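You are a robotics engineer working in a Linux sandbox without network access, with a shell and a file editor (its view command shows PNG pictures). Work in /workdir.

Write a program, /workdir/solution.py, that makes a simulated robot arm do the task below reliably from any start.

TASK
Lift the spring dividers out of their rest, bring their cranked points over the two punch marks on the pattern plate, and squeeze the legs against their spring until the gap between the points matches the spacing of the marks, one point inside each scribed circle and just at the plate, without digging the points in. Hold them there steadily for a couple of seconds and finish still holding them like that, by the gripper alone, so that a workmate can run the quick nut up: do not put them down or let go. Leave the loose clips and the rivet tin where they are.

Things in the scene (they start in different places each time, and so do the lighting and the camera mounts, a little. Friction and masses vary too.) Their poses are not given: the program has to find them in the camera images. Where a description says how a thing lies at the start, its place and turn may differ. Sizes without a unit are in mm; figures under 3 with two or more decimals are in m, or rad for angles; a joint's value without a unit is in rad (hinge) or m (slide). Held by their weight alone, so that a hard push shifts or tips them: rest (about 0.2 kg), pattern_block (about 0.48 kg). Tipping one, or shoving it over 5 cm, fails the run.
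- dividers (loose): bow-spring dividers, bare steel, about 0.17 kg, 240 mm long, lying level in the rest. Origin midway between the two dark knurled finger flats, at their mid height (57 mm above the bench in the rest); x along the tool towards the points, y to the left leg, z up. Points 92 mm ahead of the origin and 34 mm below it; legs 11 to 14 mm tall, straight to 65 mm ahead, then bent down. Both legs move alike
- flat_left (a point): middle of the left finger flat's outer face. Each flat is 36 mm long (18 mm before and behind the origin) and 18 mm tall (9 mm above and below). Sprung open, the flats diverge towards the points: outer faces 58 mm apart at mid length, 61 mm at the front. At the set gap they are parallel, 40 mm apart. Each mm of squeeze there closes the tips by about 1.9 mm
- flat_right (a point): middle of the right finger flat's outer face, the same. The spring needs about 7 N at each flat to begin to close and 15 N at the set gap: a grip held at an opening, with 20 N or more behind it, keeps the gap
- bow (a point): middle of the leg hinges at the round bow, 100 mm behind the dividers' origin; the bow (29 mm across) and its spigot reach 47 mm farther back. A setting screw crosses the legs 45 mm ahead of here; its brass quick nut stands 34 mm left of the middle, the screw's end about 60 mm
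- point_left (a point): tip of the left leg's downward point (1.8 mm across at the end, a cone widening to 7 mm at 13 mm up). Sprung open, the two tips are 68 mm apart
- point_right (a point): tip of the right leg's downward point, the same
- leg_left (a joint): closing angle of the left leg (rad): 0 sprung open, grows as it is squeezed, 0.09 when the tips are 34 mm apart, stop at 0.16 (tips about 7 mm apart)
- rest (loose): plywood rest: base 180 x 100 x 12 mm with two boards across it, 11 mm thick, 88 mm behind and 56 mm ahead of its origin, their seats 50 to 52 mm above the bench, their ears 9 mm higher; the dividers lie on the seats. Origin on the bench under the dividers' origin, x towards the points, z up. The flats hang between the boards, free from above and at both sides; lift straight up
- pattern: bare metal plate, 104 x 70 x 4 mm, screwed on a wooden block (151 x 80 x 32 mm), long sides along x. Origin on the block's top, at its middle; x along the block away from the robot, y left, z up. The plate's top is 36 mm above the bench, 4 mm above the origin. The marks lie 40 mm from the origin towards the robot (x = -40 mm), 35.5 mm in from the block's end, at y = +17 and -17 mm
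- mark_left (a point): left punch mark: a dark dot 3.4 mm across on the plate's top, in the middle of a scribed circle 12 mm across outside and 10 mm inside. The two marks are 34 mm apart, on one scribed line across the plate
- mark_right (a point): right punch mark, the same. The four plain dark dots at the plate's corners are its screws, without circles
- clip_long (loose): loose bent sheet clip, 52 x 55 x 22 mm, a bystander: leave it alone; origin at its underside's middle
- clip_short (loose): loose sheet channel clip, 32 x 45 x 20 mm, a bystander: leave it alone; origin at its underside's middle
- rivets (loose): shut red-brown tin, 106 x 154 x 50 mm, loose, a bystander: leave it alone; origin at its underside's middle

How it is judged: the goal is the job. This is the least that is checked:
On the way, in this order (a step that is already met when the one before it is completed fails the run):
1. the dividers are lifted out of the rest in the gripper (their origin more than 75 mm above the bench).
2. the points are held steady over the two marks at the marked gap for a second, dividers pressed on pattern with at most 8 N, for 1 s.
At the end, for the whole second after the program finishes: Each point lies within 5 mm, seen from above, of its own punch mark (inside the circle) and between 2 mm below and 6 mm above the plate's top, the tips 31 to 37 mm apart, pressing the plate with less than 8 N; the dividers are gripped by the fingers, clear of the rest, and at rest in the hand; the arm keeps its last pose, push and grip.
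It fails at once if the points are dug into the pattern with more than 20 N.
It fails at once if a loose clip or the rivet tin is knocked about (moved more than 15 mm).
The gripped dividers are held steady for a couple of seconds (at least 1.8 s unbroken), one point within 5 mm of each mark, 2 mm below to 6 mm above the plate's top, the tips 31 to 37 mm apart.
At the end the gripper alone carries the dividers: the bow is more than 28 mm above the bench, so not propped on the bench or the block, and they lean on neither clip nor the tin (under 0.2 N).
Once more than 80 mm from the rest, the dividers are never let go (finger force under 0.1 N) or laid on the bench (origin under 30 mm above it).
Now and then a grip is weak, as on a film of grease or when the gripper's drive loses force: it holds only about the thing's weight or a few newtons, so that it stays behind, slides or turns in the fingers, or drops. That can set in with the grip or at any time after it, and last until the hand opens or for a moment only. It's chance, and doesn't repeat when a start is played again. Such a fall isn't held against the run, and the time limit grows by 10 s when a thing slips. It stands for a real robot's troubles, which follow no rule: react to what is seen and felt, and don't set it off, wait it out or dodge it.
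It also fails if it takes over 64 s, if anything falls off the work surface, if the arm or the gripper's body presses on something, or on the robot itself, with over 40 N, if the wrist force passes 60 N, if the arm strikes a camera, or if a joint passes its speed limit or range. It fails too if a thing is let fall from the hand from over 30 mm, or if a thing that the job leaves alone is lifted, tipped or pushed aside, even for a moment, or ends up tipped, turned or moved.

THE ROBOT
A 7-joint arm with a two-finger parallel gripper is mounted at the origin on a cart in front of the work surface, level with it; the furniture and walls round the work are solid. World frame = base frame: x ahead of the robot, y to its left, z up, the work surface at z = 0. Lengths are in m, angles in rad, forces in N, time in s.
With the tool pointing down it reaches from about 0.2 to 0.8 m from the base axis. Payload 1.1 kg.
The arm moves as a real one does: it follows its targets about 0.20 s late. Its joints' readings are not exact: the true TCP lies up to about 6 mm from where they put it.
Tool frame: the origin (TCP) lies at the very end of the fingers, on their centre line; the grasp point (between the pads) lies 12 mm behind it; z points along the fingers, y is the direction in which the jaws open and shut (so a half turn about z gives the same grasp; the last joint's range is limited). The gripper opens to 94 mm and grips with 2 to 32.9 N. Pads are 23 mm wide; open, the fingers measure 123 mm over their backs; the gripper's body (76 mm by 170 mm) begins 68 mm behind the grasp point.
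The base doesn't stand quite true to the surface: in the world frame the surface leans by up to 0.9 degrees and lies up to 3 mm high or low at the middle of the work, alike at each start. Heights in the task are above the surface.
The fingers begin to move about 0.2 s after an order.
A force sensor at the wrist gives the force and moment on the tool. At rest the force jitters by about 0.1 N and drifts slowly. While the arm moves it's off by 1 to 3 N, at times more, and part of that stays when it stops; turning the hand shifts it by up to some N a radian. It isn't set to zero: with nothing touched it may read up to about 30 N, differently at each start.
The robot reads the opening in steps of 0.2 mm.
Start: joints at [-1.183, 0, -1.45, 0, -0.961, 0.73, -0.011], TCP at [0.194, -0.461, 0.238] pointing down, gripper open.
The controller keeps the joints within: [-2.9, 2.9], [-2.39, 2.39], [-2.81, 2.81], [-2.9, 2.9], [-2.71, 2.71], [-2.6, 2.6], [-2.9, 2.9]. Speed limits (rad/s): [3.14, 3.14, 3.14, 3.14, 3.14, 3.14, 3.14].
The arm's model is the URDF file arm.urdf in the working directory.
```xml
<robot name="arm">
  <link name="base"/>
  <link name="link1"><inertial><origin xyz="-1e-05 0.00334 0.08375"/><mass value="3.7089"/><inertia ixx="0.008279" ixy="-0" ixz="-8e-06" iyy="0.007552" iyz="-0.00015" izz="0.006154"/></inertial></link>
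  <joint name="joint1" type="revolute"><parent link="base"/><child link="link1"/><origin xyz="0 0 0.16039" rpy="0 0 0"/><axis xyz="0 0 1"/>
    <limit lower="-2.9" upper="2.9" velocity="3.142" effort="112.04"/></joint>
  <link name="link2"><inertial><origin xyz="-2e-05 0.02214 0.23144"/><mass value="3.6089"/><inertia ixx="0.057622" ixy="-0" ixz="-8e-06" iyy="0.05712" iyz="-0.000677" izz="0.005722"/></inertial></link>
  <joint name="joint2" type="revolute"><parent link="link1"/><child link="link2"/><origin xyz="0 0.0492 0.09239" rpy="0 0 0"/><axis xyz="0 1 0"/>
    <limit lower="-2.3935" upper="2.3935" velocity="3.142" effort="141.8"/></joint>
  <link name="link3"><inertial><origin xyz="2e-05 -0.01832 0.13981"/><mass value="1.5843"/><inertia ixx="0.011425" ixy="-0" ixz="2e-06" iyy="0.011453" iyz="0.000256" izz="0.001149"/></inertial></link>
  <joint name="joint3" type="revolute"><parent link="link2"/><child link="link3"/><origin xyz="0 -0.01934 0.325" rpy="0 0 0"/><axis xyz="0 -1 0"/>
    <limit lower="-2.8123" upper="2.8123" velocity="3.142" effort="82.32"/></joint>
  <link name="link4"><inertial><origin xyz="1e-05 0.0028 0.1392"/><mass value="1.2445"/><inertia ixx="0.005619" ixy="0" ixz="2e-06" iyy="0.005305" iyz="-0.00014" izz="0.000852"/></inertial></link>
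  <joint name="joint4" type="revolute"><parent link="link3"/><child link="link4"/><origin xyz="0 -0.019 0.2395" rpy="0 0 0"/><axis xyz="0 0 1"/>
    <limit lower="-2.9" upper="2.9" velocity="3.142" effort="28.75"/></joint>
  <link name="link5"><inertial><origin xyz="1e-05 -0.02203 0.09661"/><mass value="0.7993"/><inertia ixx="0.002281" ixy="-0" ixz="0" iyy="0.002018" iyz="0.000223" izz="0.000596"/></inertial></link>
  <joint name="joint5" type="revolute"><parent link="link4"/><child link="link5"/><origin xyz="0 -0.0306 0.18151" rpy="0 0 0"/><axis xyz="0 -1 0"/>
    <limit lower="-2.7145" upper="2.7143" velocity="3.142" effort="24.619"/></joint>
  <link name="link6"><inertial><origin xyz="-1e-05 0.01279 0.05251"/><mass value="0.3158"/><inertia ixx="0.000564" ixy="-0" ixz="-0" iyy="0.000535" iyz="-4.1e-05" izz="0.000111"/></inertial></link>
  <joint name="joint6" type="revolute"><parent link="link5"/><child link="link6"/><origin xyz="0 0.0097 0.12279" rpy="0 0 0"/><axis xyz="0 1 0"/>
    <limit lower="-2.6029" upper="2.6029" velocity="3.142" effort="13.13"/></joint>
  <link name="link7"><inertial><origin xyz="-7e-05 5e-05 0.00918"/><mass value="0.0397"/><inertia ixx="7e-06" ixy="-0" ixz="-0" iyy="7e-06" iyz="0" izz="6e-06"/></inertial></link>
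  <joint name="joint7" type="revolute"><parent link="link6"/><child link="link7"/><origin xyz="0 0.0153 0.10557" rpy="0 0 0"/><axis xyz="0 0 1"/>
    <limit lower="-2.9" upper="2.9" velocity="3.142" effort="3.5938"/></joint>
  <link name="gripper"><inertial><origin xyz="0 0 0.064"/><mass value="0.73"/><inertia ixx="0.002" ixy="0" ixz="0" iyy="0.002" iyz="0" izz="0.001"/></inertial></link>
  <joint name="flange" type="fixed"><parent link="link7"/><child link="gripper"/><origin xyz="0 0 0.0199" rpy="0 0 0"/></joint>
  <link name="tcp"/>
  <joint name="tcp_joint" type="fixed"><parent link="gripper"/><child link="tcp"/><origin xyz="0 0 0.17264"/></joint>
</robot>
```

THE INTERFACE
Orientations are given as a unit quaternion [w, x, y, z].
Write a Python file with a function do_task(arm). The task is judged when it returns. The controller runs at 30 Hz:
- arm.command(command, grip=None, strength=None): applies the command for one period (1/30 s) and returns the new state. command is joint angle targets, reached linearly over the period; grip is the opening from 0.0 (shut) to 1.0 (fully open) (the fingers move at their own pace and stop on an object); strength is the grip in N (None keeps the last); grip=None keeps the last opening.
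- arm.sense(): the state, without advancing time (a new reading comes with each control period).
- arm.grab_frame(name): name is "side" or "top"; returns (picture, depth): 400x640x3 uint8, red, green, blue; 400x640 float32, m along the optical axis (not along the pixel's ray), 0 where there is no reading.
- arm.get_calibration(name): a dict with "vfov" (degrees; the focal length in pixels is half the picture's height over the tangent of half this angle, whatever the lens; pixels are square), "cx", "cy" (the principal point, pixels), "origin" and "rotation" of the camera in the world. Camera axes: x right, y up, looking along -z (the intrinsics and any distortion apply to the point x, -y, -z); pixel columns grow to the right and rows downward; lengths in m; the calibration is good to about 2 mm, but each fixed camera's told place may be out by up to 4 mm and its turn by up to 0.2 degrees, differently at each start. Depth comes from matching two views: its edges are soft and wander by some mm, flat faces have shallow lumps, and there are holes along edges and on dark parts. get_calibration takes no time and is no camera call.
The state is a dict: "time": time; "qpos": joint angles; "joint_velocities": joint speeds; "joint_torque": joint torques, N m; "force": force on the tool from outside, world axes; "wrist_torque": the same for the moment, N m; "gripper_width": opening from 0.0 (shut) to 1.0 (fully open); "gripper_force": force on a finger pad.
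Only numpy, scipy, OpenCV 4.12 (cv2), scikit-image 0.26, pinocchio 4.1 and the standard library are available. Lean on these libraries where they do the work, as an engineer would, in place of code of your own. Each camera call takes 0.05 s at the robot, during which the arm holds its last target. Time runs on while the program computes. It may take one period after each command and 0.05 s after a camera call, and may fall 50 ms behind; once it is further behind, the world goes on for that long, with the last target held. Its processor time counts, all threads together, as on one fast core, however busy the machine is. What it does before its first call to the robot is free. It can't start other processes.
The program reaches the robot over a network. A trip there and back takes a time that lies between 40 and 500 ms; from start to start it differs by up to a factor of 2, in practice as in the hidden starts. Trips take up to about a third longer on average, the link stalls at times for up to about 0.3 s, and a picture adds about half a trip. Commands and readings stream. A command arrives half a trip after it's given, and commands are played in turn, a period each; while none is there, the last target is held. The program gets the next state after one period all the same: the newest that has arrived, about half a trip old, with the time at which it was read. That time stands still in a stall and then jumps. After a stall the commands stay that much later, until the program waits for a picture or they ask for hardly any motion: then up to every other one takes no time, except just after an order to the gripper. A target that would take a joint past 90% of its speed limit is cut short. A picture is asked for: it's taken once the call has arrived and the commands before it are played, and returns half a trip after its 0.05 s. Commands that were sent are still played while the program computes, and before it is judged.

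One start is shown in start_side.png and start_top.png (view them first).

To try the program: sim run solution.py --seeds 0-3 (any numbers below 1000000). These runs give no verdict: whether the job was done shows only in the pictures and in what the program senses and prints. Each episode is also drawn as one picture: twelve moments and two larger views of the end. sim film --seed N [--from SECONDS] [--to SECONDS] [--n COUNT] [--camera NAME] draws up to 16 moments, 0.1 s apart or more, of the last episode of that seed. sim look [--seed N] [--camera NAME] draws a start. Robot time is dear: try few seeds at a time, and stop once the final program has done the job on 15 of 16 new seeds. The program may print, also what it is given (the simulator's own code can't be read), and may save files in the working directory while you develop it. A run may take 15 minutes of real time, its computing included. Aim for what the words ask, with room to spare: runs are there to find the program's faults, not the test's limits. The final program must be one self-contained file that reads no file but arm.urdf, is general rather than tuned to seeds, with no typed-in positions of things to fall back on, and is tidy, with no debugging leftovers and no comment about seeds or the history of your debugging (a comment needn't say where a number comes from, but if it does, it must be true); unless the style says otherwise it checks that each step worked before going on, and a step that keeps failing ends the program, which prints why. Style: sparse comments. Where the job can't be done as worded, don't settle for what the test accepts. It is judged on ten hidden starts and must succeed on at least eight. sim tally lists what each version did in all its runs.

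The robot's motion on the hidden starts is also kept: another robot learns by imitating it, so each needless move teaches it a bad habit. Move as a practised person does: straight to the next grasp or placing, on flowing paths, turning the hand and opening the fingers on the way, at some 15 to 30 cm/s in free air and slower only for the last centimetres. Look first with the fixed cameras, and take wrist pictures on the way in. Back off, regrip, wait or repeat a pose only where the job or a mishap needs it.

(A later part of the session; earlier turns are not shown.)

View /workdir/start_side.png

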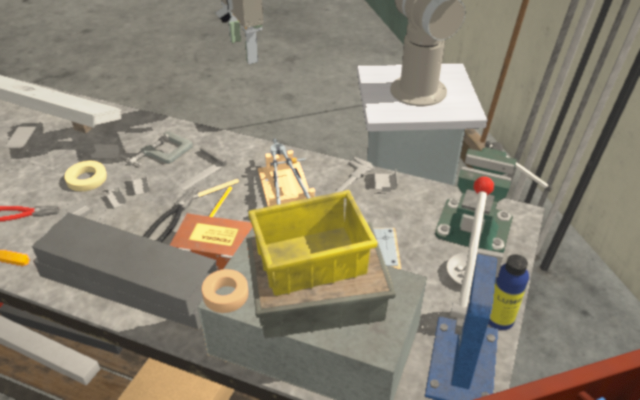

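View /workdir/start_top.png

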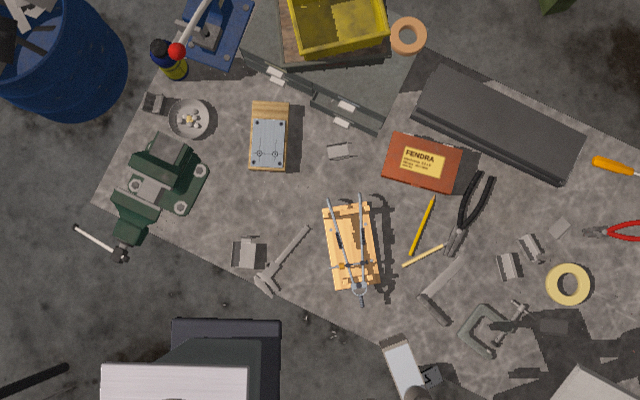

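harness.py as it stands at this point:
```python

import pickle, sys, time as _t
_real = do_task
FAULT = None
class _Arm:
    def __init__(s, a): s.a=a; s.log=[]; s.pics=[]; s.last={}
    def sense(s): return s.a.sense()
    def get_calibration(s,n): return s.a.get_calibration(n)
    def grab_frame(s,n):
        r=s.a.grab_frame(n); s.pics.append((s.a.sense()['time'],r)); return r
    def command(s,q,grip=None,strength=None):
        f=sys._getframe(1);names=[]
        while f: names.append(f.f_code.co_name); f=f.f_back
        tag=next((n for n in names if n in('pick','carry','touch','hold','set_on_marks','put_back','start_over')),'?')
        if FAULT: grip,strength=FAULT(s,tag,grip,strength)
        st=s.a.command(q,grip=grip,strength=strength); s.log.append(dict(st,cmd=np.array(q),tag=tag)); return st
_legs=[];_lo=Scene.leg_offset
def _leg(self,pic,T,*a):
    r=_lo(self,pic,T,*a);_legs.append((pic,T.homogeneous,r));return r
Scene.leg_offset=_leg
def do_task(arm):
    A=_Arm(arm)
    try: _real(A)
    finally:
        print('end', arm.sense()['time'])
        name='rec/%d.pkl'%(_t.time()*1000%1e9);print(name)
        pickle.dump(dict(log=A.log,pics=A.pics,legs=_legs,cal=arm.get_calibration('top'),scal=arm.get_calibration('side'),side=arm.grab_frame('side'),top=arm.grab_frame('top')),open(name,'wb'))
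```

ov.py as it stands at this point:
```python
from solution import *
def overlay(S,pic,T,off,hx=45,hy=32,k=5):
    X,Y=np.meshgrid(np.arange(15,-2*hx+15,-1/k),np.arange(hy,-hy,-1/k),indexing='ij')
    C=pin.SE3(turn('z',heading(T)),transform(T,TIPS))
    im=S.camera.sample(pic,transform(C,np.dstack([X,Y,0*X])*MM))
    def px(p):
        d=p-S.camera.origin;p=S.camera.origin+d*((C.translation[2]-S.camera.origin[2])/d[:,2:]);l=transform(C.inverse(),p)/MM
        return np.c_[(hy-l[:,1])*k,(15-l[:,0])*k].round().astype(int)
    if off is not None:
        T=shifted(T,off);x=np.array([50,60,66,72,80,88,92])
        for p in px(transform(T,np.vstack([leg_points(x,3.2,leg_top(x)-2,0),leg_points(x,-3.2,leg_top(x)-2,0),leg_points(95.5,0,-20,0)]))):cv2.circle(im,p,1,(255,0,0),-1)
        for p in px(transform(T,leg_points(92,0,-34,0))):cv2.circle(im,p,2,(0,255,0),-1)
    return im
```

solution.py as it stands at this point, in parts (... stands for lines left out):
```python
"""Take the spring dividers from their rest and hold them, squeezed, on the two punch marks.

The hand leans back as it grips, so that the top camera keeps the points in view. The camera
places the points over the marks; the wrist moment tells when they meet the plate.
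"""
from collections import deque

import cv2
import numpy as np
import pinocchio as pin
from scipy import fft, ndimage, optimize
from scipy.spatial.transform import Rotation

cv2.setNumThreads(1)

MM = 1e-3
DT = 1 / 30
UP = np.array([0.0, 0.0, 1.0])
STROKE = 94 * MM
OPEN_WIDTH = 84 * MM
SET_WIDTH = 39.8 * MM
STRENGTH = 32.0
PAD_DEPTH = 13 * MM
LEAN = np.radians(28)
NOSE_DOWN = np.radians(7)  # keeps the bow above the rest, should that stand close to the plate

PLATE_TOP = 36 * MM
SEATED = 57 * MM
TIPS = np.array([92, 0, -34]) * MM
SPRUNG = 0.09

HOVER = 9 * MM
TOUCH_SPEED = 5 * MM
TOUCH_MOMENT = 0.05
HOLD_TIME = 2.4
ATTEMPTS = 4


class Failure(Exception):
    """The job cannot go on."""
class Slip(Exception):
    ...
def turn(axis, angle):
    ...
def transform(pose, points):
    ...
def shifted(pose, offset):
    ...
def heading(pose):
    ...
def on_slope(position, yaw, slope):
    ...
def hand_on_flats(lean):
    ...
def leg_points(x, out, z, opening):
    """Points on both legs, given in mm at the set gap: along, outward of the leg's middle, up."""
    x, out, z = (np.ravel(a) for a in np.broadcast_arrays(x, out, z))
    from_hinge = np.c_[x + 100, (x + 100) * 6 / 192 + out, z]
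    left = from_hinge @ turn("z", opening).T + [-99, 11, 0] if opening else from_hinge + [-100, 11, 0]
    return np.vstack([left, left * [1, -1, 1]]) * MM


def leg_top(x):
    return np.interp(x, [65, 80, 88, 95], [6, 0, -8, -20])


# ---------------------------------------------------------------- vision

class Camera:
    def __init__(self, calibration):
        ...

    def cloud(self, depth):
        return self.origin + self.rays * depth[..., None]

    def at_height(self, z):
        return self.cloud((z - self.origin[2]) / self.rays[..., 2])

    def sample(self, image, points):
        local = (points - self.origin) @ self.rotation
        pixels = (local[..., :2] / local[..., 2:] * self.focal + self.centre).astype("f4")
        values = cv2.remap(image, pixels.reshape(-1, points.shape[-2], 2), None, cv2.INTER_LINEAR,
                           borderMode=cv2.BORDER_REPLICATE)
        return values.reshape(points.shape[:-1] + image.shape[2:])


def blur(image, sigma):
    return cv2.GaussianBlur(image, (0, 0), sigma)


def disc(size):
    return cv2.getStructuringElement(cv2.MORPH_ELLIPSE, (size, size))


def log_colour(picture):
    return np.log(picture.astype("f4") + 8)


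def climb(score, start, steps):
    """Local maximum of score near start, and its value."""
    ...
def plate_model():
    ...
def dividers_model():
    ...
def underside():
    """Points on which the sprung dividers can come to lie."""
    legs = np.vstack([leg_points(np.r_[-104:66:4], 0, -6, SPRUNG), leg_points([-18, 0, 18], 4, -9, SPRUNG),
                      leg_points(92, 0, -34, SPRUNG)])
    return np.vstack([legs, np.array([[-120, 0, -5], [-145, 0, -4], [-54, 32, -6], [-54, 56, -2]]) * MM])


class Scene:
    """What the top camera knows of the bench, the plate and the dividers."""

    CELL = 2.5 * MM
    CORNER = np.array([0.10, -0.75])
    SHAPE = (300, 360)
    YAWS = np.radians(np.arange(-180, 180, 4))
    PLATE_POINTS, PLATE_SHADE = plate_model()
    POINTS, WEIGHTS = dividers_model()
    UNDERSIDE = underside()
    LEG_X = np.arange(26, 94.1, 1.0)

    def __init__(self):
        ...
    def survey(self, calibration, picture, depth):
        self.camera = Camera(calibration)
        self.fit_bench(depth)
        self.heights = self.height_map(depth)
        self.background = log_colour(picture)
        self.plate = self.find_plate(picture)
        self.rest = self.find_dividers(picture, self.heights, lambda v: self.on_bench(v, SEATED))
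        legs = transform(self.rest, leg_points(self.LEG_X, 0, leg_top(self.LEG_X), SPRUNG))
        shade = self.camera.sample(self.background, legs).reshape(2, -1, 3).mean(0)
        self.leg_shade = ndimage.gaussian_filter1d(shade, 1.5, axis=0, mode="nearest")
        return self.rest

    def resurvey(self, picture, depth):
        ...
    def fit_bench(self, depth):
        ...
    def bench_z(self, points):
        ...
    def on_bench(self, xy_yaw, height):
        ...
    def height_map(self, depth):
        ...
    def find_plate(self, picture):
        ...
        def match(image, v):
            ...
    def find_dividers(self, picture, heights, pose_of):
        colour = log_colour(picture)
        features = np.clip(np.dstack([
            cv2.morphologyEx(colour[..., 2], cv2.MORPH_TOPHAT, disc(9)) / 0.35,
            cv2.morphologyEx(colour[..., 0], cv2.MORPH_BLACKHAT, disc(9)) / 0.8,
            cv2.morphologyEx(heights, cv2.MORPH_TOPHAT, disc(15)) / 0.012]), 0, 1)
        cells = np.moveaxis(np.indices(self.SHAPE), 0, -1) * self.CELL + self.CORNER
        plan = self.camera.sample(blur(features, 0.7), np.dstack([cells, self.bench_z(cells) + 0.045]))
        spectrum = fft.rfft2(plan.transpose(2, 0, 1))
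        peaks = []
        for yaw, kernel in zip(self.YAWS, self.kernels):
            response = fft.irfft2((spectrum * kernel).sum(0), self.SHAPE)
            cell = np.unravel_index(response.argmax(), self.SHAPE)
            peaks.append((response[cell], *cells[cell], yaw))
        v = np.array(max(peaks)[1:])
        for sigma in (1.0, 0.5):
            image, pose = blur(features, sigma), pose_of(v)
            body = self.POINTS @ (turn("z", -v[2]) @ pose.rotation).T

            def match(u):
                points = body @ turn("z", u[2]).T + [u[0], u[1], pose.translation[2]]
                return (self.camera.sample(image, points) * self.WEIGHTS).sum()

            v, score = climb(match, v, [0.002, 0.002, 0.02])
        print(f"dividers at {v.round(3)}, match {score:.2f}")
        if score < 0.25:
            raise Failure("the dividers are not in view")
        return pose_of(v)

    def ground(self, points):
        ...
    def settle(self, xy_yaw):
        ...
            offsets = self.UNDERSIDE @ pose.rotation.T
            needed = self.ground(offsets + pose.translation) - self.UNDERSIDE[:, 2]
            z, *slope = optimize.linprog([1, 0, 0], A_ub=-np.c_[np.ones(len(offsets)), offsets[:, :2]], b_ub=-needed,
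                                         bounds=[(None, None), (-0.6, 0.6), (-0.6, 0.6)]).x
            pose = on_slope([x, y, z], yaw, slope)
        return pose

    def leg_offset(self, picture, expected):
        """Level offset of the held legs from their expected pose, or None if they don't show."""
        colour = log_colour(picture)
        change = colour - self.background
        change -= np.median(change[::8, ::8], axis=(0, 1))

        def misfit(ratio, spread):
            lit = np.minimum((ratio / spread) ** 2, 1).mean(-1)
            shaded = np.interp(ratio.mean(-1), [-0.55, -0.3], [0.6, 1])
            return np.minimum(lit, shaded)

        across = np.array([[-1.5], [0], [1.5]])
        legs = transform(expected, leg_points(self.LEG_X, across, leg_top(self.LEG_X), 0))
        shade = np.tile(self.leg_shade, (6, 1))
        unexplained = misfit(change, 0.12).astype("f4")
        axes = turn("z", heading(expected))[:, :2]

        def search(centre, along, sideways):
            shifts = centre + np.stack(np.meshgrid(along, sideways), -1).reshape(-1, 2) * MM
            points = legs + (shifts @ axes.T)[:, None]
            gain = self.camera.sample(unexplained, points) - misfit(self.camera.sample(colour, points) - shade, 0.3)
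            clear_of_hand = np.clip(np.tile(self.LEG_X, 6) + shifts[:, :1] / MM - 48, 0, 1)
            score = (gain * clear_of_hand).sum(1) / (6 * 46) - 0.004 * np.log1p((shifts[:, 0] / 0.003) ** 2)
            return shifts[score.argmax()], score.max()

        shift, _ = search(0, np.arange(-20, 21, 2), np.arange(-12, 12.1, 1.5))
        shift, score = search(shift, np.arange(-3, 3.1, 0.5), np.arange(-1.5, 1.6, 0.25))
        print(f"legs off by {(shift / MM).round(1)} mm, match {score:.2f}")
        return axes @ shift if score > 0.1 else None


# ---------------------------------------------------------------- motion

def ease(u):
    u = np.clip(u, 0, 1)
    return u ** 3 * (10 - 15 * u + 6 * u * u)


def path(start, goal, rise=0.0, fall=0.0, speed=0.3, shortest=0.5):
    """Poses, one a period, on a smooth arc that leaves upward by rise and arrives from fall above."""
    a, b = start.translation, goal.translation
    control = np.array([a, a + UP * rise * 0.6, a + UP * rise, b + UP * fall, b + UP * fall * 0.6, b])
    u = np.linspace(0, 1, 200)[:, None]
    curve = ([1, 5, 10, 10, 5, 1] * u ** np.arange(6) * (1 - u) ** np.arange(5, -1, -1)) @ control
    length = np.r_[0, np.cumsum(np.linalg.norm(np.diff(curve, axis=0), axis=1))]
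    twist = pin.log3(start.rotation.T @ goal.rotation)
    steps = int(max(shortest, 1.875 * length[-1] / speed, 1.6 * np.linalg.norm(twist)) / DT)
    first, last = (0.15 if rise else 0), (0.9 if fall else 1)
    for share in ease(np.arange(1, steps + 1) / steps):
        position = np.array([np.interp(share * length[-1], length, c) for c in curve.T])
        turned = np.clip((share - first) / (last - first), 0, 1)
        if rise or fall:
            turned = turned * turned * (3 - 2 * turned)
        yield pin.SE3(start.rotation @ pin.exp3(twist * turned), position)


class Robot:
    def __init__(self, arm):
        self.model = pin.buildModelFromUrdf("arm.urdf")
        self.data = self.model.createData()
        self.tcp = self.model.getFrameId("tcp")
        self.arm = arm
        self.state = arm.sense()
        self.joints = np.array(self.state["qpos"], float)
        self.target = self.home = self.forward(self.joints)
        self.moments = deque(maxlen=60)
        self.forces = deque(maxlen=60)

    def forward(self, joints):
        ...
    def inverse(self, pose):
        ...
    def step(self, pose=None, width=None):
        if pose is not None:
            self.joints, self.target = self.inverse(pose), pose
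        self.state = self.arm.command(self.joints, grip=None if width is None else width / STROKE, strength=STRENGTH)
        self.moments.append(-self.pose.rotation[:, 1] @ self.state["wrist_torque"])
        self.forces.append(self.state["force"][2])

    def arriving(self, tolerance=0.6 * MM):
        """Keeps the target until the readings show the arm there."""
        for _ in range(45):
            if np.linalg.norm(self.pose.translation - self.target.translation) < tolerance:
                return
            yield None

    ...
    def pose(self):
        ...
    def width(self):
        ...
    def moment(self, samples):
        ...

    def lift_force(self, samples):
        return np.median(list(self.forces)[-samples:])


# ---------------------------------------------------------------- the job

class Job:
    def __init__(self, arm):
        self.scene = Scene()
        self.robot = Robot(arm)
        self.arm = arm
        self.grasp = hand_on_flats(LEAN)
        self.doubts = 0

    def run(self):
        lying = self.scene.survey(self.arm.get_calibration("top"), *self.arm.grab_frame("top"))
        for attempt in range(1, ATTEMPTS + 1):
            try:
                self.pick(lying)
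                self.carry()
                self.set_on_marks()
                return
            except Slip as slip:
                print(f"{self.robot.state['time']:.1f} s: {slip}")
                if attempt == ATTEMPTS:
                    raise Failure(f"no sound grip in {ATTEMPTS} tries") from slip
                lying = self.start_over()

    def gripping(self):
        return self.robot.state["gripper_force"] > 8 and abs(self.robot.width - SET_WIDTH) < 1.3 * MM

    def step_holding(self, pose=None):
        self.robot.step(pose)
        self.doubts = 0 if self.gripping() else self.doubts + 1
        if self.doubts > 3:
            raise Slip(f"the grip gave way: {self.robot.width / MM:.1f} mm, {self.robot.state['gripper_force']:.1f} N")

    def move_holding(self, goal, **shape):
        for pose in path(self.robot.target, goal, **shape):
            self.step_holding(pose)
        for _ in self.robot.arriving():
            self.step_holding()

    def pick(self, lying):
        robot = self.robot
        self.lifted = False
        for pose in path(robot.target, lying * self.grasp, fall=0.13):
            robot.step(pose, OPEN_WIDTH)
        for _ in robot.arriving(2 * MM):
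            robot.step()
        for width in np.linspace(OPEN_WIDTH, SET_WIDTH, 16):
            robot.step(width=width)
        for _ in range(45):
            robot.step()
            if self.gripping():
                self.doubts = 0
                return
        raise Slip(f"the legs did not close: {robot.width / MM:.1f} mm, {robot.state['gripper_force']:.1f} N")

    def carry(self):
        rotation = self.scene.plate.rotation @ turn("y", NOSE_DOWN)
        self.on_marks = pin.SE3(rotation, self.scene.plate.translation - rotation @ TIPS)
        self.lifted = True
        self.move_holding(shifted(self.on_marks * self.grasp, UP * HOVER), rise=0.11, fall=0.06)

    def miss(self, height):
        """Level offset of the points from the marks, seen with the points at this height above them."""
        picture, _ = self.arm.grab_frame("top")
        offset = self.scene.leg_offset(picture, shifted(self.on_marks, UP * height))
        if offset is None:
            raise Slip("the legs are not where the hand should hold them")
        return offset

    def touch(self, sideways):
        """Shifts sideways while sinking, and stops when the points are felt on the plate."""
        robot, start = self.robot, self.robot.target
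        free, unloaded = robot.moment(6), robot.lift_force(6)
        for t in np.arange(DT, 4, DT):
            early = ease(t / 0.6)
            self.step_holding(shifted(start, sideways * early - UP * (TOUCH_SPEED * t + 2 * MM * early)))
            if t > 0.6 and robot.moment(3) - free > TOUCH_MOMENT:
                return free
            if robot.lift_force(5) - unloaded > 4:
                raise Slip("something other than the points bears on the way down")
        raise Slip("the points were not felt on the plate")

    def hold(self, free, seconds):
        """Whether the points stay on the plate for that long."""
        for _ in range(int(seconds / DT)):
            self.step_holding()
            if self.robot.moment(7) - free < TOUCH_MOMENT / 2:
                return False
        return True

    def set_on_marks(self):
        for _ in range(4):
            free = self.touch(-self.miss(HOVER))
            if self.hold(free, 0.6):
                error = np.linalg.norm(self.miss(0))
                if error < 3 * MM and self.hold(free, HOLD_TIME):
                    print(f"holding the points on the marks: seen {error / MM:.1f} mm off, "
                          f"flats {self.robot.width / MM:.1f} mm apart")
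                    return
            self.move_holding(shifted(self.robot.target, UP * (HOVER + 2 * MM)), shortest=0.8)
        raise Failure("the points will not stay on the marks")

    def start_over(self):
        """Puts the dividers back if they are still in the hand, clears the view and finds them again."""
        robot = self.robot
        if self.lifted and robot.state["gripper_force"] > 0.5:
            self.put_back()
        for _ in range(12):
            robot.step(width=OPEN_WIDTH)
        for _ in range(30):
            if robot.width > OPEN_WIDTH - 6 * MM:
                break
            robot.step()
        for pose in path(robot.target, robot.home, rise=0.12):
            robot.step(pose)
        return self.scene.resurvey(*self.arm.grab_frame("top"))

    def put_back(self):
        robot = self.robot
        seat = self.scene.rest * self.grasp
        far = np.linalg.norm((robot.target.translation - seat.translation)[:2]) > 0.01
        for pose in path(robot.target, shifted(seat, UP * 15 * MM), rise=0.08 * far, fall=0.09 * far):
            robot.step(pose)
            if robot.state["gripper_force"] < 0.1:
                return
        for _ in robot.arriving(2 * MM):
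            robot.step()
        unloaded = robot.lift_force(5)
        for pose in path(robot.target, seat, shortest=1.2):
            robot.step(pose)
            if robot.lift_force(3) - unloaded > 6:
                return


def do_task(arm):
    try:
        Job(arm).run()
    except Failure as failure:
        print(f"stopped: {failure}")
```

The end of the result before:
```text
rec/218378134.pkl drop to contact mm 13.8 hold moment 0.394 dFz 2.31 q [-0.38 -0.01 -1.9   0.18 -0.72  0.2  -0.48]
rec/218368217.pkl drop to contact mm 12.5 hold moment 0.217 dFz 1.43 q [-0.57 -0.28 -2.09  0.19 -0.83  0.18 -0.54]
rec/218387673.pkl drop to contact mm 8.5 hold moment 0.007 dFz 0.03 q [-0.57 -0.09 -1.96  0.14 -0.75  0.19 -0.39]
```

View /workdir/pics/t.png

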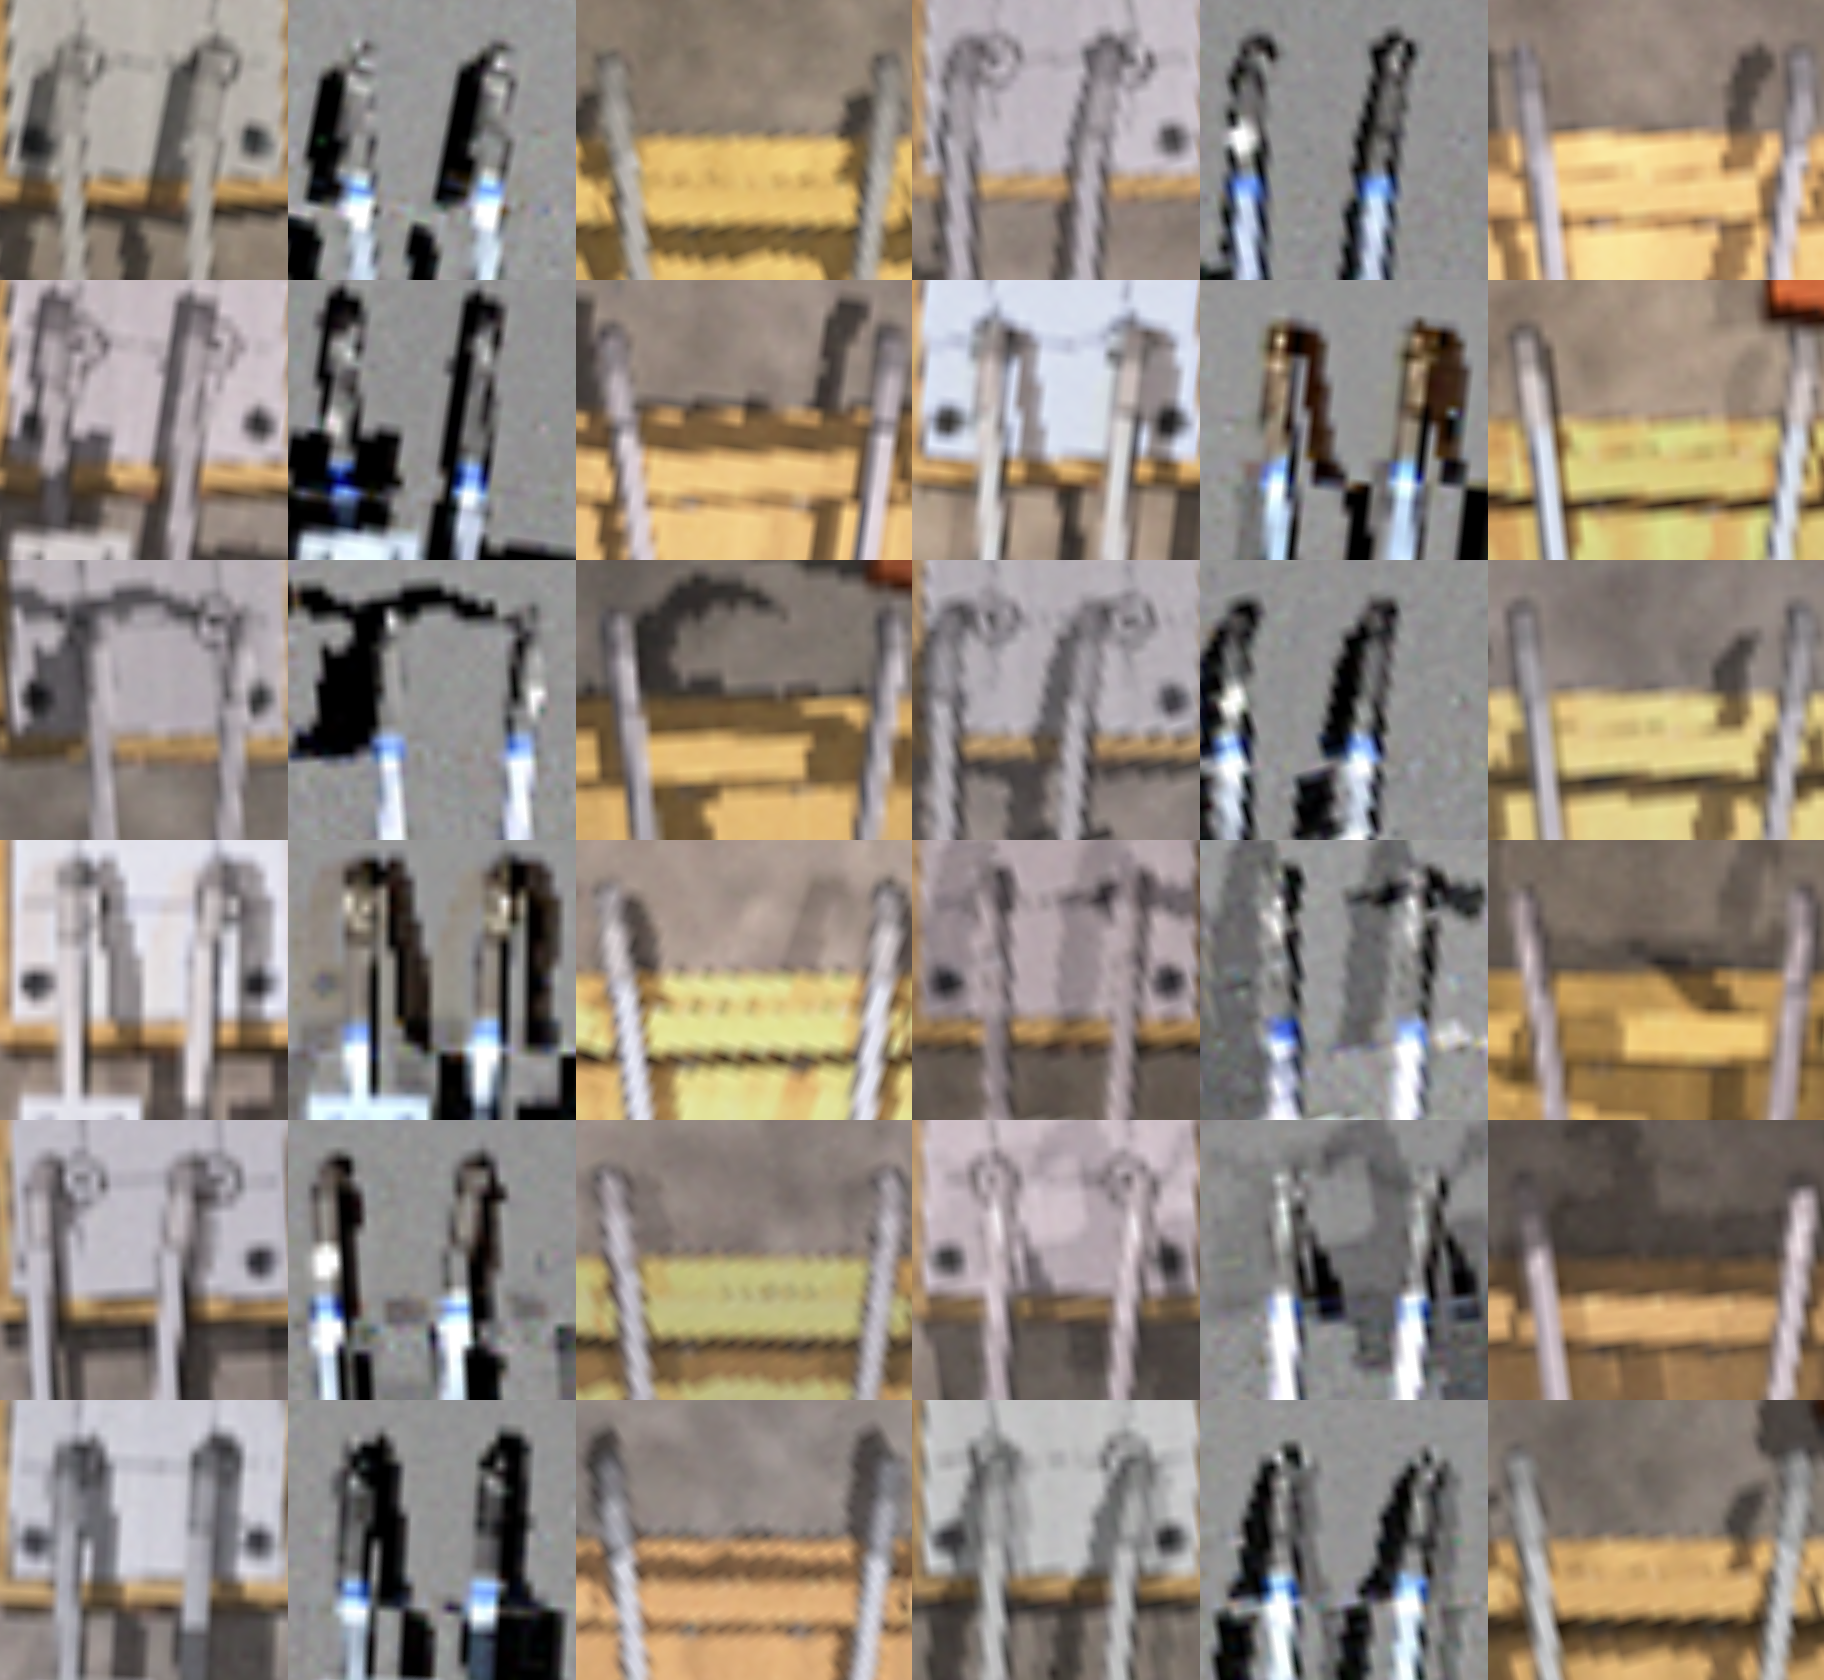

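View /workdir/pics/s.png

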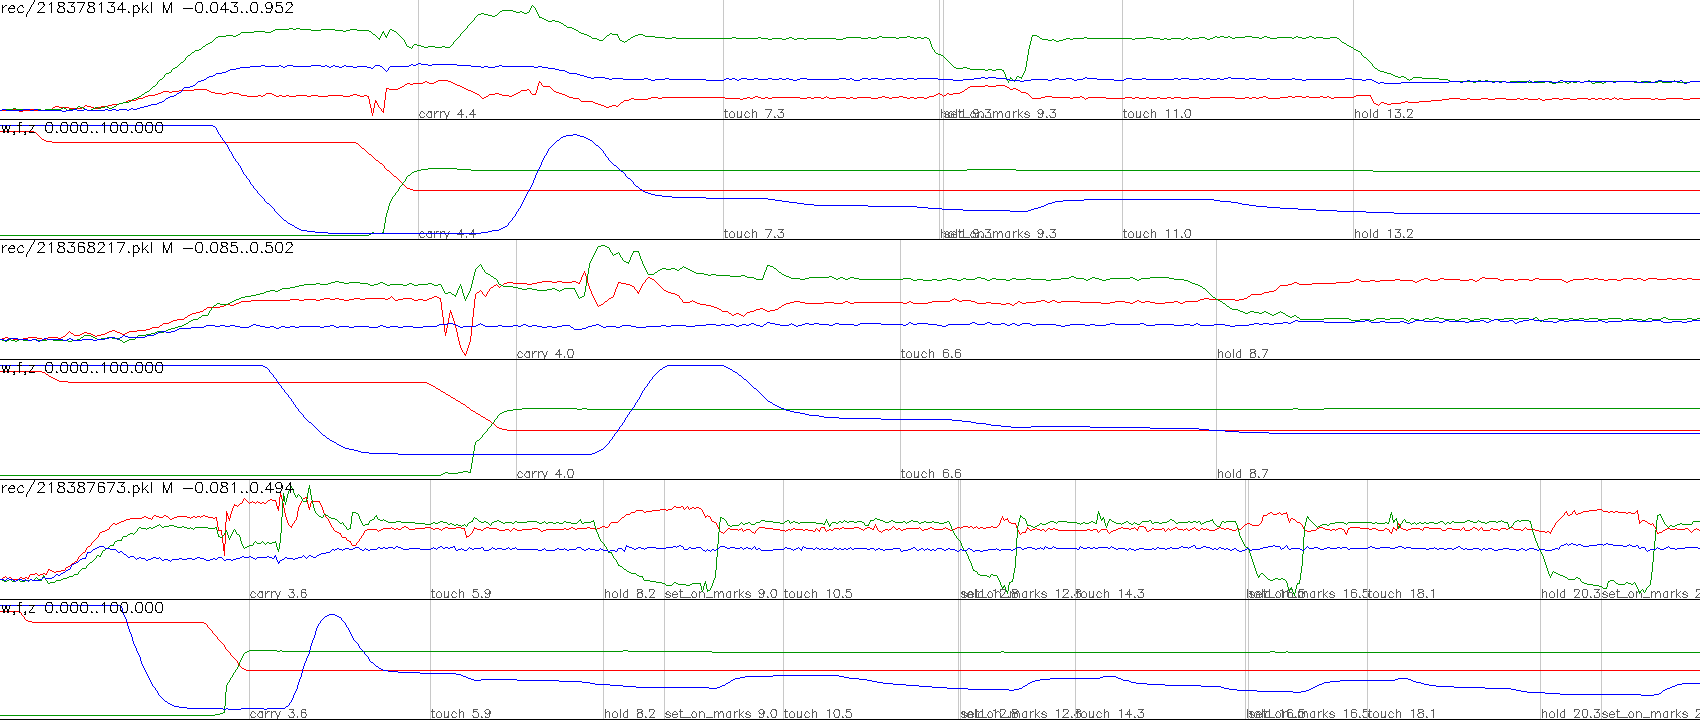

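```bash
cd /workdir; cp solution.py v1.py; python3 - <<'E'
s=open('solution.py').read()
def cut(a,b,new):
    global s
    i=s.index(a);j=s.index(b,i);s=s[:i]+new+s[j:]
def rep(a,b):
    global s
    assert s.count(a)==1,a
    s=s.replace(a,b)
cut('The hand leans back','"""\nfrom coll','''The hand leans back as it grips, so that the top camera keeps the legs in view. Steel hardly shows
against the plate, so the legs are measured by colour where they cross the block's wooden rim.
The wrist moment tells when the points meet the plate.
''')
cut('HOVER = 9','TOUCH_MOMENT','''RIM = -32 * MM  # middle of the bare wood on the near side of the plate, from the marks

LOOK_HEIGHT = 14 * MM
TOUCH_FROM = 4.5 * MM
TOUCH_REACH = 18 * MM
TOUCH_SPEED = 4.5 * MM
''')
rep("SPRUNG = 0.09\n\nRIM","SPRUNG = 0.09\nRIM")
cut('def leg_top','# ------','''def leg_axes():
    """Middle lines of the squeezed legs' front parts, as far as the points' cones."""
    x = np.arange(30, 92.1, 1.0)
    return leg_points(x, 0, np.interp(x, [65, 78, 87, 92], [0, -4, -12, -21]), 0)


''')
cut('    def sample(self','        values =','''    def pixels(self, points):
        local = (points - self.origin) @ self.rotation
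        return local[..., :2] / local[..., 2:] * self.focal + self.centre

    def sample(self, image, points):
        pixels = self.pixels(points).astype("f4")
''')
cut('def log_colour','def climb','''def blueness(colours):
    return np.log((colours[..., 2] + 4.0) / (colours[..., 0] + 4.0))


''')
rep("colour = log_colour(picture)\n        features","colour = np.log(picture.astype(\"f4\") + 8)\n        features")
rep("    LEG_X = np.arange(26, 94.1, 1.0)\n","    LEGS = leg_axes()\n")
rep("        self.background = log_colour(picture)\n        self.plate = self.find_plate(picture)\n","        self.plate = self.find_plate(picture)\n        self.note_rim(picture)\n")
cut("        legs = transform(self.rest, leg_p","        return self.rest","")
cut("    def leg_offset","# ---------------------------------------------------------------- motion",'''    def note_rim(self, picture):
        """Keeps the pixels of the bare rim, their colours, and the colour of steel in this light."""
        places = transform(self.plate.inverse(), self.camera.at_height(self.plate.translation[2] - 4 * MM))
        self.rim = (abs(places[..., 0] - RIM) < 6 * MM) & (abs(places[..., 1]) < 38 * MM)
        self.rim_pixels = np.argwhere(self.rim)[:, ::-1]
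        self.rim_colours = picture[self.rim].astype(float)
        self.steel = 0.8 * np.median(self.camera.sample(picture, transform(self.plate, self.PLATE_POINTS)), axis=0)

    def short_of_marks(self, pose):
        """How far to draw the dividers back from this pose for the legs' ends to show on the rim."""
        end = transform(self.plate.inverse(), transform(pose, self.LEGS[-1]))
        eye = transform(self.plate.inverse(), self.camera.origin)
        seen = end + (end - eye) * (end[2] + 4 * MM) / (eye[2] - end[2])
        return seen[0] + 3 * MM - RIM

    def measure_legs(self, picture, expected):
        """The legs' offset (along, across) from their expected pose, the error of their gap, and how
        well they show (0 to 1). An offset along them is found only while their ends are on the rim."""
        seen = blueness(picture[self.rim].astype(float))
        legs = transform(expected, self.LEGS)
        along, across = self.plate.rotation.T[:2]
        outward = np.sign(self.LEGS[:, 1:2]) * across
        radius = 3.4 * MM * self.camera.focal / (self.camera.origin[2] - legs[:, 2].mean())

        def fit(v):
            pixels = self.camera.pixels(legs + v[0] * along + v[1] * across + v[2] / 2 * outward)
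            cover = special.ndtr((radius - cdist(self.rim_pixels, pixels).min(1)) / 0.6)[:, None]
            misfit = blueness(self.rim_colours * (1 - cover) + self.steel * cover) - seen
            return -np.sum(misfit ** 2) - 1e-3 * np.sum((v / MM) ** 2 * [1, 0.1, 3])

        grid = [np.array([x, y, 0]) * MM for x in (-6, -3, -1, 1, 4) for y in np.arange(-15, 15.1, 1.5)]
        v, score = climb(fit, max(grid, key=fit), [MM, MM, MM])
        bare = np.sum((blueness(self.rim_colours) - seen) ** 2)
        return v[:2], v[2], 1 + score / (bare + 0.2)


''')
rep("from scipy import fft, ndimage, optimize\n","from scipy import fft, ndimage, optimize, special\nfrom scipy.spatial.distance import cdist\n")
rep("1.6 * np.linalg.norm(twist)","2.0 * np.linalg.norm(twist)")
rep('''        self.moments = deque''','''        self.stride = np.zeros(3)
        self.moments = deque''')
rep('''        if pose is not None:
            self.joints, self.target = self.inverse(pose), pose
''','''        self.stride = np.zeros(3)
        if pose is not None:
            self.stride = pose.translation - self.target.translation
            self.joints, self.target = self.inverse(pose), pose
''')
rep('''    def arriving(''','''    def brake(self):
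        stride = self.stride
        for share in np.linspace(1, 0, 7)[1:-1]:
            self.step(shifted(self.target, stride * share))

    def arriving(''')
cut("class Job:","def do_task",'''class Job:
    def __init__(self, arm):
        self.scene = Scene()
        self.robot = Robot(arm)
        self.arm = arm
        self.grasp = hand_on_flats(LEAN)
        self.lifted = False
        self.doubts = 0

    def run(self):
        lying = self.scene.survey(self.arm.get_calibration("top"), *self.arm.grab_frame("top"))
        for attempt in range(1, ATTEMPTS + 1):
            try:
                if not self.lifted:
                    self.pick(lying)
                self.set_on_marks()
                return
            except Slip as slip:
                print(f"{self.robot.state['time']:.1f} s: {slip}")
                self.robot.brake()
                if attempt == ATTEMPTS:
                    raise Failure(f"no sound grip in {ATTEMPTS} tries") from slip
                if self.lifted:
                    self.put_back(unless_firm=self.doubts > 0)
                if not self.lifted:
                    lying = self.let_go_and_look()

    def gripping(self):
        return self.robot.state["gripper_force"] > 8 and abs(self.robot.width - SET_WIDTH) < 1.3 * MM

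    def grip_report(self):
        return f"{self.robot.width / MM:.1f} mm, {self.robot.state['gripper_force']:.1f} N"

    def step_holding(self, pose=None):
        self.robot.step(pose)
        self.doubts = 0 if self.gripping() else self.doubts + 1
        if self.doubts > 3:
            raise Slip(f"the grip gave way ({self.grip_report()})")

    def move_holding(self, goal, **shape):
        for pose in chain(path(self.robot.target, goal, **shape), self.robot.arriving()):
            self.step_holding(pose)

    def pick(self, lying):
        robot = self.robot
        for pose in chain(path(robot.target, lying * self.grasp, fall=0.13), robot.arriving(2 * MM)):
            robot.step(pose, OPEN_WIDTH)
        for width in np.linspace(OPEN_WIDTH, SET_WIDTH, 16):
            robot.step(width=width)
        for _ in range(45):
            robot.step()
            if self.gripping():
                self.lifted, self.doubts = True, 0
                return
        raise Slip(f"the legs did not close ({self.grip_report()})")

    def set_on_marks(self):
        plate = self.scene.plate
        rotation = plate.rotation @ turn("y", NOSE_DOWN)
        on_marks = pin.SE3(rotation, plate.translation - rotation @ TIPS)
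        raised = shifted(on_marks, UP * LOOK_HEIGHT)
        advance = plate.rotation[:, 0] * self.scene.short_of_marks(raised)
        at_rim = shifted(raised, -advance)
        self.move_holding(at_rim * self.grasp, **self.arc_to(at_rim.translation))
        for _ in range(3):
            miss = self.sight(at_rim)
            looked_from = self.robot.target
            free = self.touch(shifted(looked_from, advance - miss - UP * (LOOK_HEIGHT - TOUCH_FROM)))
            offset, gap_error, shown = self.scene.measure_legs(self.arm.grab_frame("top")[0], on_marks)
            if shown > 0.4 and abs(offset[1]) < 2.5 * MM and abs(gap_error) < 2.5 * MM and self.hold(free):
                print(f"holding the points on the marks ({self.grip_report()}); seen {offset[1] / MM:.1f} mm "
                      f"to the left, gap {34 + gap_error / MM:.1f} mm")
                return
            self.move_holding(looked_from, rise=0.02, shortest=1.0)
        raise Slip("the points will not stay on the marks")

    def arc_to(self, position):
        """Shape of a carry that clears the rest and the block."""
        here = (self.robot.target * self.grasp.inverse()).translation
        headroom = self.scene.bench_z(here) + 0.167 - here[2]
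        near = min(1.0, np.linalg.norm((position - here)[:2]) / 0.06)
        return {"rise": max(headroom, 0.0) * near, "fall": (self.scene.bench_z(position) + 0.155 - position[2]) * near}

    def sight(self, at_rim):
        """How far the points are from where they should be; steps on if their ends miss the rim."""
        for _ in range(5):
            offset, gap_error, shown = self.scene.measure_legs(self.arm.grab_frame("top")[0], at_rim)
            print(f"legs off by {(offset / MM).round(1)} mm, gap error {gap_error / MM:.1f}, shown {shown:.2f}")
            if shown < 0.4:
                offset = np.array([-5 * MM, 0])
            miss = self.scene.plate.rotation[:, :2] @ offset
            if abs(offset[0]) < 3 * MM:
                return miss
            self.move_holding(shifted(self.robot.target, -miss))
        raise Slip("the legs are not where the hand should hold them")

    def touch(self, above):
        """Glides to the given pose and sinks on until the points are felt. Returns the free moment."""
        robot, start = self.robot, self.robot.target
        free = robot.moment(6)
        glide, sink = 1.0, TOUCH_SPEED * UP
        for t in np.arange(DT, glide, DT):
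            way = above.translation - start.translation + sink * glide
            self.step_holding(shifted(start, way * ease(t / glide) - sink * t))
        unloaded = robot.lift_force(5)
        for t in np.arange(0, TOUCH_REACH / TOUCH_SPEED, DT):
            self.step_holding(shifted(above, -sink * t))
            if robot.moment(5 if t > 0.7 else 13) - free > TOUCH_MOMENT:
                for _ in range(15):
                    self.step_holding()
                return free
            if robot.lift_force(7) - unloaded > 4.5:
                raise Slip("something other than the points bears on the way down")
        raise Slip("the points were not felt on the plate")

    def hold(self, free):
        """Whether the points stay on the plate for the whole hold."""
        for _ in range(int(HOLD_TIME / DT)):
            self.step_holding()
            if self.robot.moment(7) - free < TOUCH_MOMENT / 2:
                return False
        return True

    def put_back(self, unless_firm):
        """Returns the dividers to the rest. Ends early if they are gone or a weak grip is firm again."""
        robot = self.robot
        over_seat = shifted(self.scene.rest, UP * 20 * MM)
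        firm = empty = 0
        for pose in chain(path(robot.target, over_seat * self.grasp, speed=0.2, **self.arc_to(over_seat.translation)),
                          robot.arriving(2 * MM)):
            firm = firm + 1 if self.gripping() else 0
            empty = empty + 1 if robot.state["gripper_force"] < 0.3 else 0
            if empty or (unless_firm and firm > 3):
                robot.brake()
                self.lifted, self.doubts = not empty, 0
                return
            robot.step(pose)
        unloaded = robot.lift_force(5)
        for pose in chain(path(robot.target, self.scene.rest * self.grasp, shortest=1.2), robot.arriving(2 * MM)):
            robot.step(pose)
            if robot.lift_force(3) - unloaded > 6:
                break
        self.lifted = False

    def let_go_and_look(self):
        robot = self.robot
        for width in np.linspace(robot.width, OPEN_WIDTH, 12):
            robot.step(width=width)
        for _ in range(30):
            if robot.width > OPEN_WIDTH - 15 * MM:
                break
            robot.step()
        for pose in path(robot.target, robot.home, rise=0.12):
            robot.step(pose)
        return self.scene.resurvey(*self.arm.grab_frame("top"))


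''')
rep("from collections import deque\n","from collections import deque\nfrom itertools import chain\n")
open('solution.py','w').write(s)
h=open('harness.py').read()
h=h.replace("Scene.leg_offset","Scene.measure_legs").replace("('pick','carry','touch','hold','set_on_marks','put_back','start_over')","('pick','sight','touch','hold','set_on_marks','put_back','let_go_and_look','brake')")
open('harness.py','w').write(h)
E
cat > t7.py <<'E'
from ov import *
import pickle,glob,io,contextlib,time
S=Scene()
for fn in sorted(glob.glob('rec/*.pkl')):
    D=pickle.load(open(fn,'rb'))
    with contextlib.redirect_stdout(io.StringIO()):S.survey(D['cal'],*D['pics'][0][1])
    for p,T,off in D['legs'][:2]:
        t=time.time();o,g,sh=S.measure_legs(p,pin.SE3(T));print(fn,(off@S.plate.rotation/MM).round(1)[:2],(o/MM).round(1),round(g/MM,1),round(sh,2),round(time.time()-t,3))
    print('  none',S.measure_legs(D['pics'][0][1][0],pin.SE3(T)),S.short_of_marks(pin.SE3(T)))
E
sed -i 's/leg_top(x)-2/np.interp(x,[65,78,87,92],[0,-4,-12,-21])/g' ov.py; python3 t7.py
```

```text
rec/218295983.pkl [-1.5  0.7] [-0.2  1.6] 0.1 0.88 0.055
rec/218295983.pkl [-0.   0.2] [2.  0.8] -0.1 0.91 0.076
  none (array([0.001885  , 0.00627558]), np.float64(-0.0020227937461594456), np.float64(-30.41281810634827)) 0.03844245138359948
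rec/218296077.pkl [-2.   1.2] [0.8 1.9] 0.1 0.95 0.062
rec/218296077.pkl [ 0.5 -0.5] [3.6 0.3] -0.1 0.96 0.061
  none (array([-0.00174437,  0.01812547]), np.float64(0.002527858219444865), np.float64(-9.01381652591681)) 0.03717585735053929
rec/218296689.pkl [0.5 1.2] [1.4 2.6] -0.3 0.96 0.07
rec/218296689.pkl [ 0.5 -0.3] [1.4 1. ] -0.5 0.95 0.058
  none (array([ 0.00113557, -0.01498967]), np.float64(-0.0014825522817505593), np.float64(-29.61101893940855)) 0.039248034256484474
rec/218298386.pkl [-1.  -3.2] [-1.4 -3.3] -0.1 0.83 0.071
rec/218298386.pkl [-0.  -0.7] [ 1.2 -0. ] 0.1 0.84 0.05
  none (array([-0.00394013,  0.01910185]), np.float64(0.004516520789185104), np.float64(-23.321417510636028)) 0.037881199004342905
rec/218368217.pkl [-0.  -8.7] [-1.  -7.9] 0.0 0.94 0.063
rec/218368217.pkl [ 1.  -0.5] [0.5 0.7] 0.3 0.92 0.057
  none (array([-0.00025241,  0.01126452]), np.float64(-0.001657664627299313), np.float64(-21.064719449455822)) 0.03753053079700603
rec/218369522.pkl [-2.5  5.2] [0.1 6. ] 0.1 0.93 0.051
rec/218369522.pkl [ 1.  -0.2] [1.5 0.3] -0.2 0.95 0.051
  none (array([-0.0006926 ,  0.02114544]), np.float64(-0.0004742468782303691), np.float64(-7.0706789620650525)) 0.03692384684171051
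rec/218378134.pkl [ 2.5 -2. ] [-0.1 -2. ] -0.3 0.9 0.043
rec/218378134.pkl [1.  0.3] [0.8 0.3] 0.2 0.9 0.046
  none (array([-0.00614814,  0.01769144]), np.float64(0.0018658637359711182), np.float64(-19.465144686949042)) 0.040300078530425595
rec/218387673.pkl [9.5 6.3] [ 0.3 -2.9] -0.4 0.92 0.07
rec/218387673.pkl [-9.  -7.3] [-2.5 -9.2] 0.2 0.93 0.069
  none (array([0.00174253, 0.01433106]), np.float64(-0.002154445609878084), np.float64(-27.62504862241308)) 0.03808784781888923
rec/218411037.pkl [0.5 4.8] [1.3 4.7] 0.1 0.94 0.071
rec/218411037.pkl [ 1.  -0.2] [-0.7 -0.2] -0.1 0.92 0.054
  none (array([-0.00095966,  0.01844655]), np.float64(0.0024810152453764046), np.float64(-13.783504511042802)) 0.037783644791969495
rec/218412200.pkl [ 5.5 -5.5] [-0.  -5.2] -0.5 0.93 0.084
rec/218412200.pkl [ 1.  -0.5] [-0.3 -0.1] 0.2 0.95 0.08
  none (array([-0.00060022,  0.00844971]), np.float64(0.00214666287241661), np.float64(-16.876030143907357)) 0.03762643804976218
rec/218422350.pkl [-4.   0.2] [4.1 0.4] -0.0 0.93 0.068
rec/218422350.pkl [ 2.5 -0.5] [ 4.  -0.9] -0.2 0.93 0.069
  none (array([0.00110037, 0.00493434]), np.float64(0.00015549387341224735), np.float64(-25.290605121732632)) 0.0386850288882962
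rec/218428163.pkl [-3.5 -5.5] [ 0.7 -4.2] 0.1 0.93 0.08
rec/218428163.pkl [ 1.5 -0. ] [2.  1.3] -0.3 0.93 0.076
  none (array([-0.00094272, -0.01501602]), np.float64(0.0005227728949652779), np.float64(-25.82915669517613)) 0.03723636484380733
```

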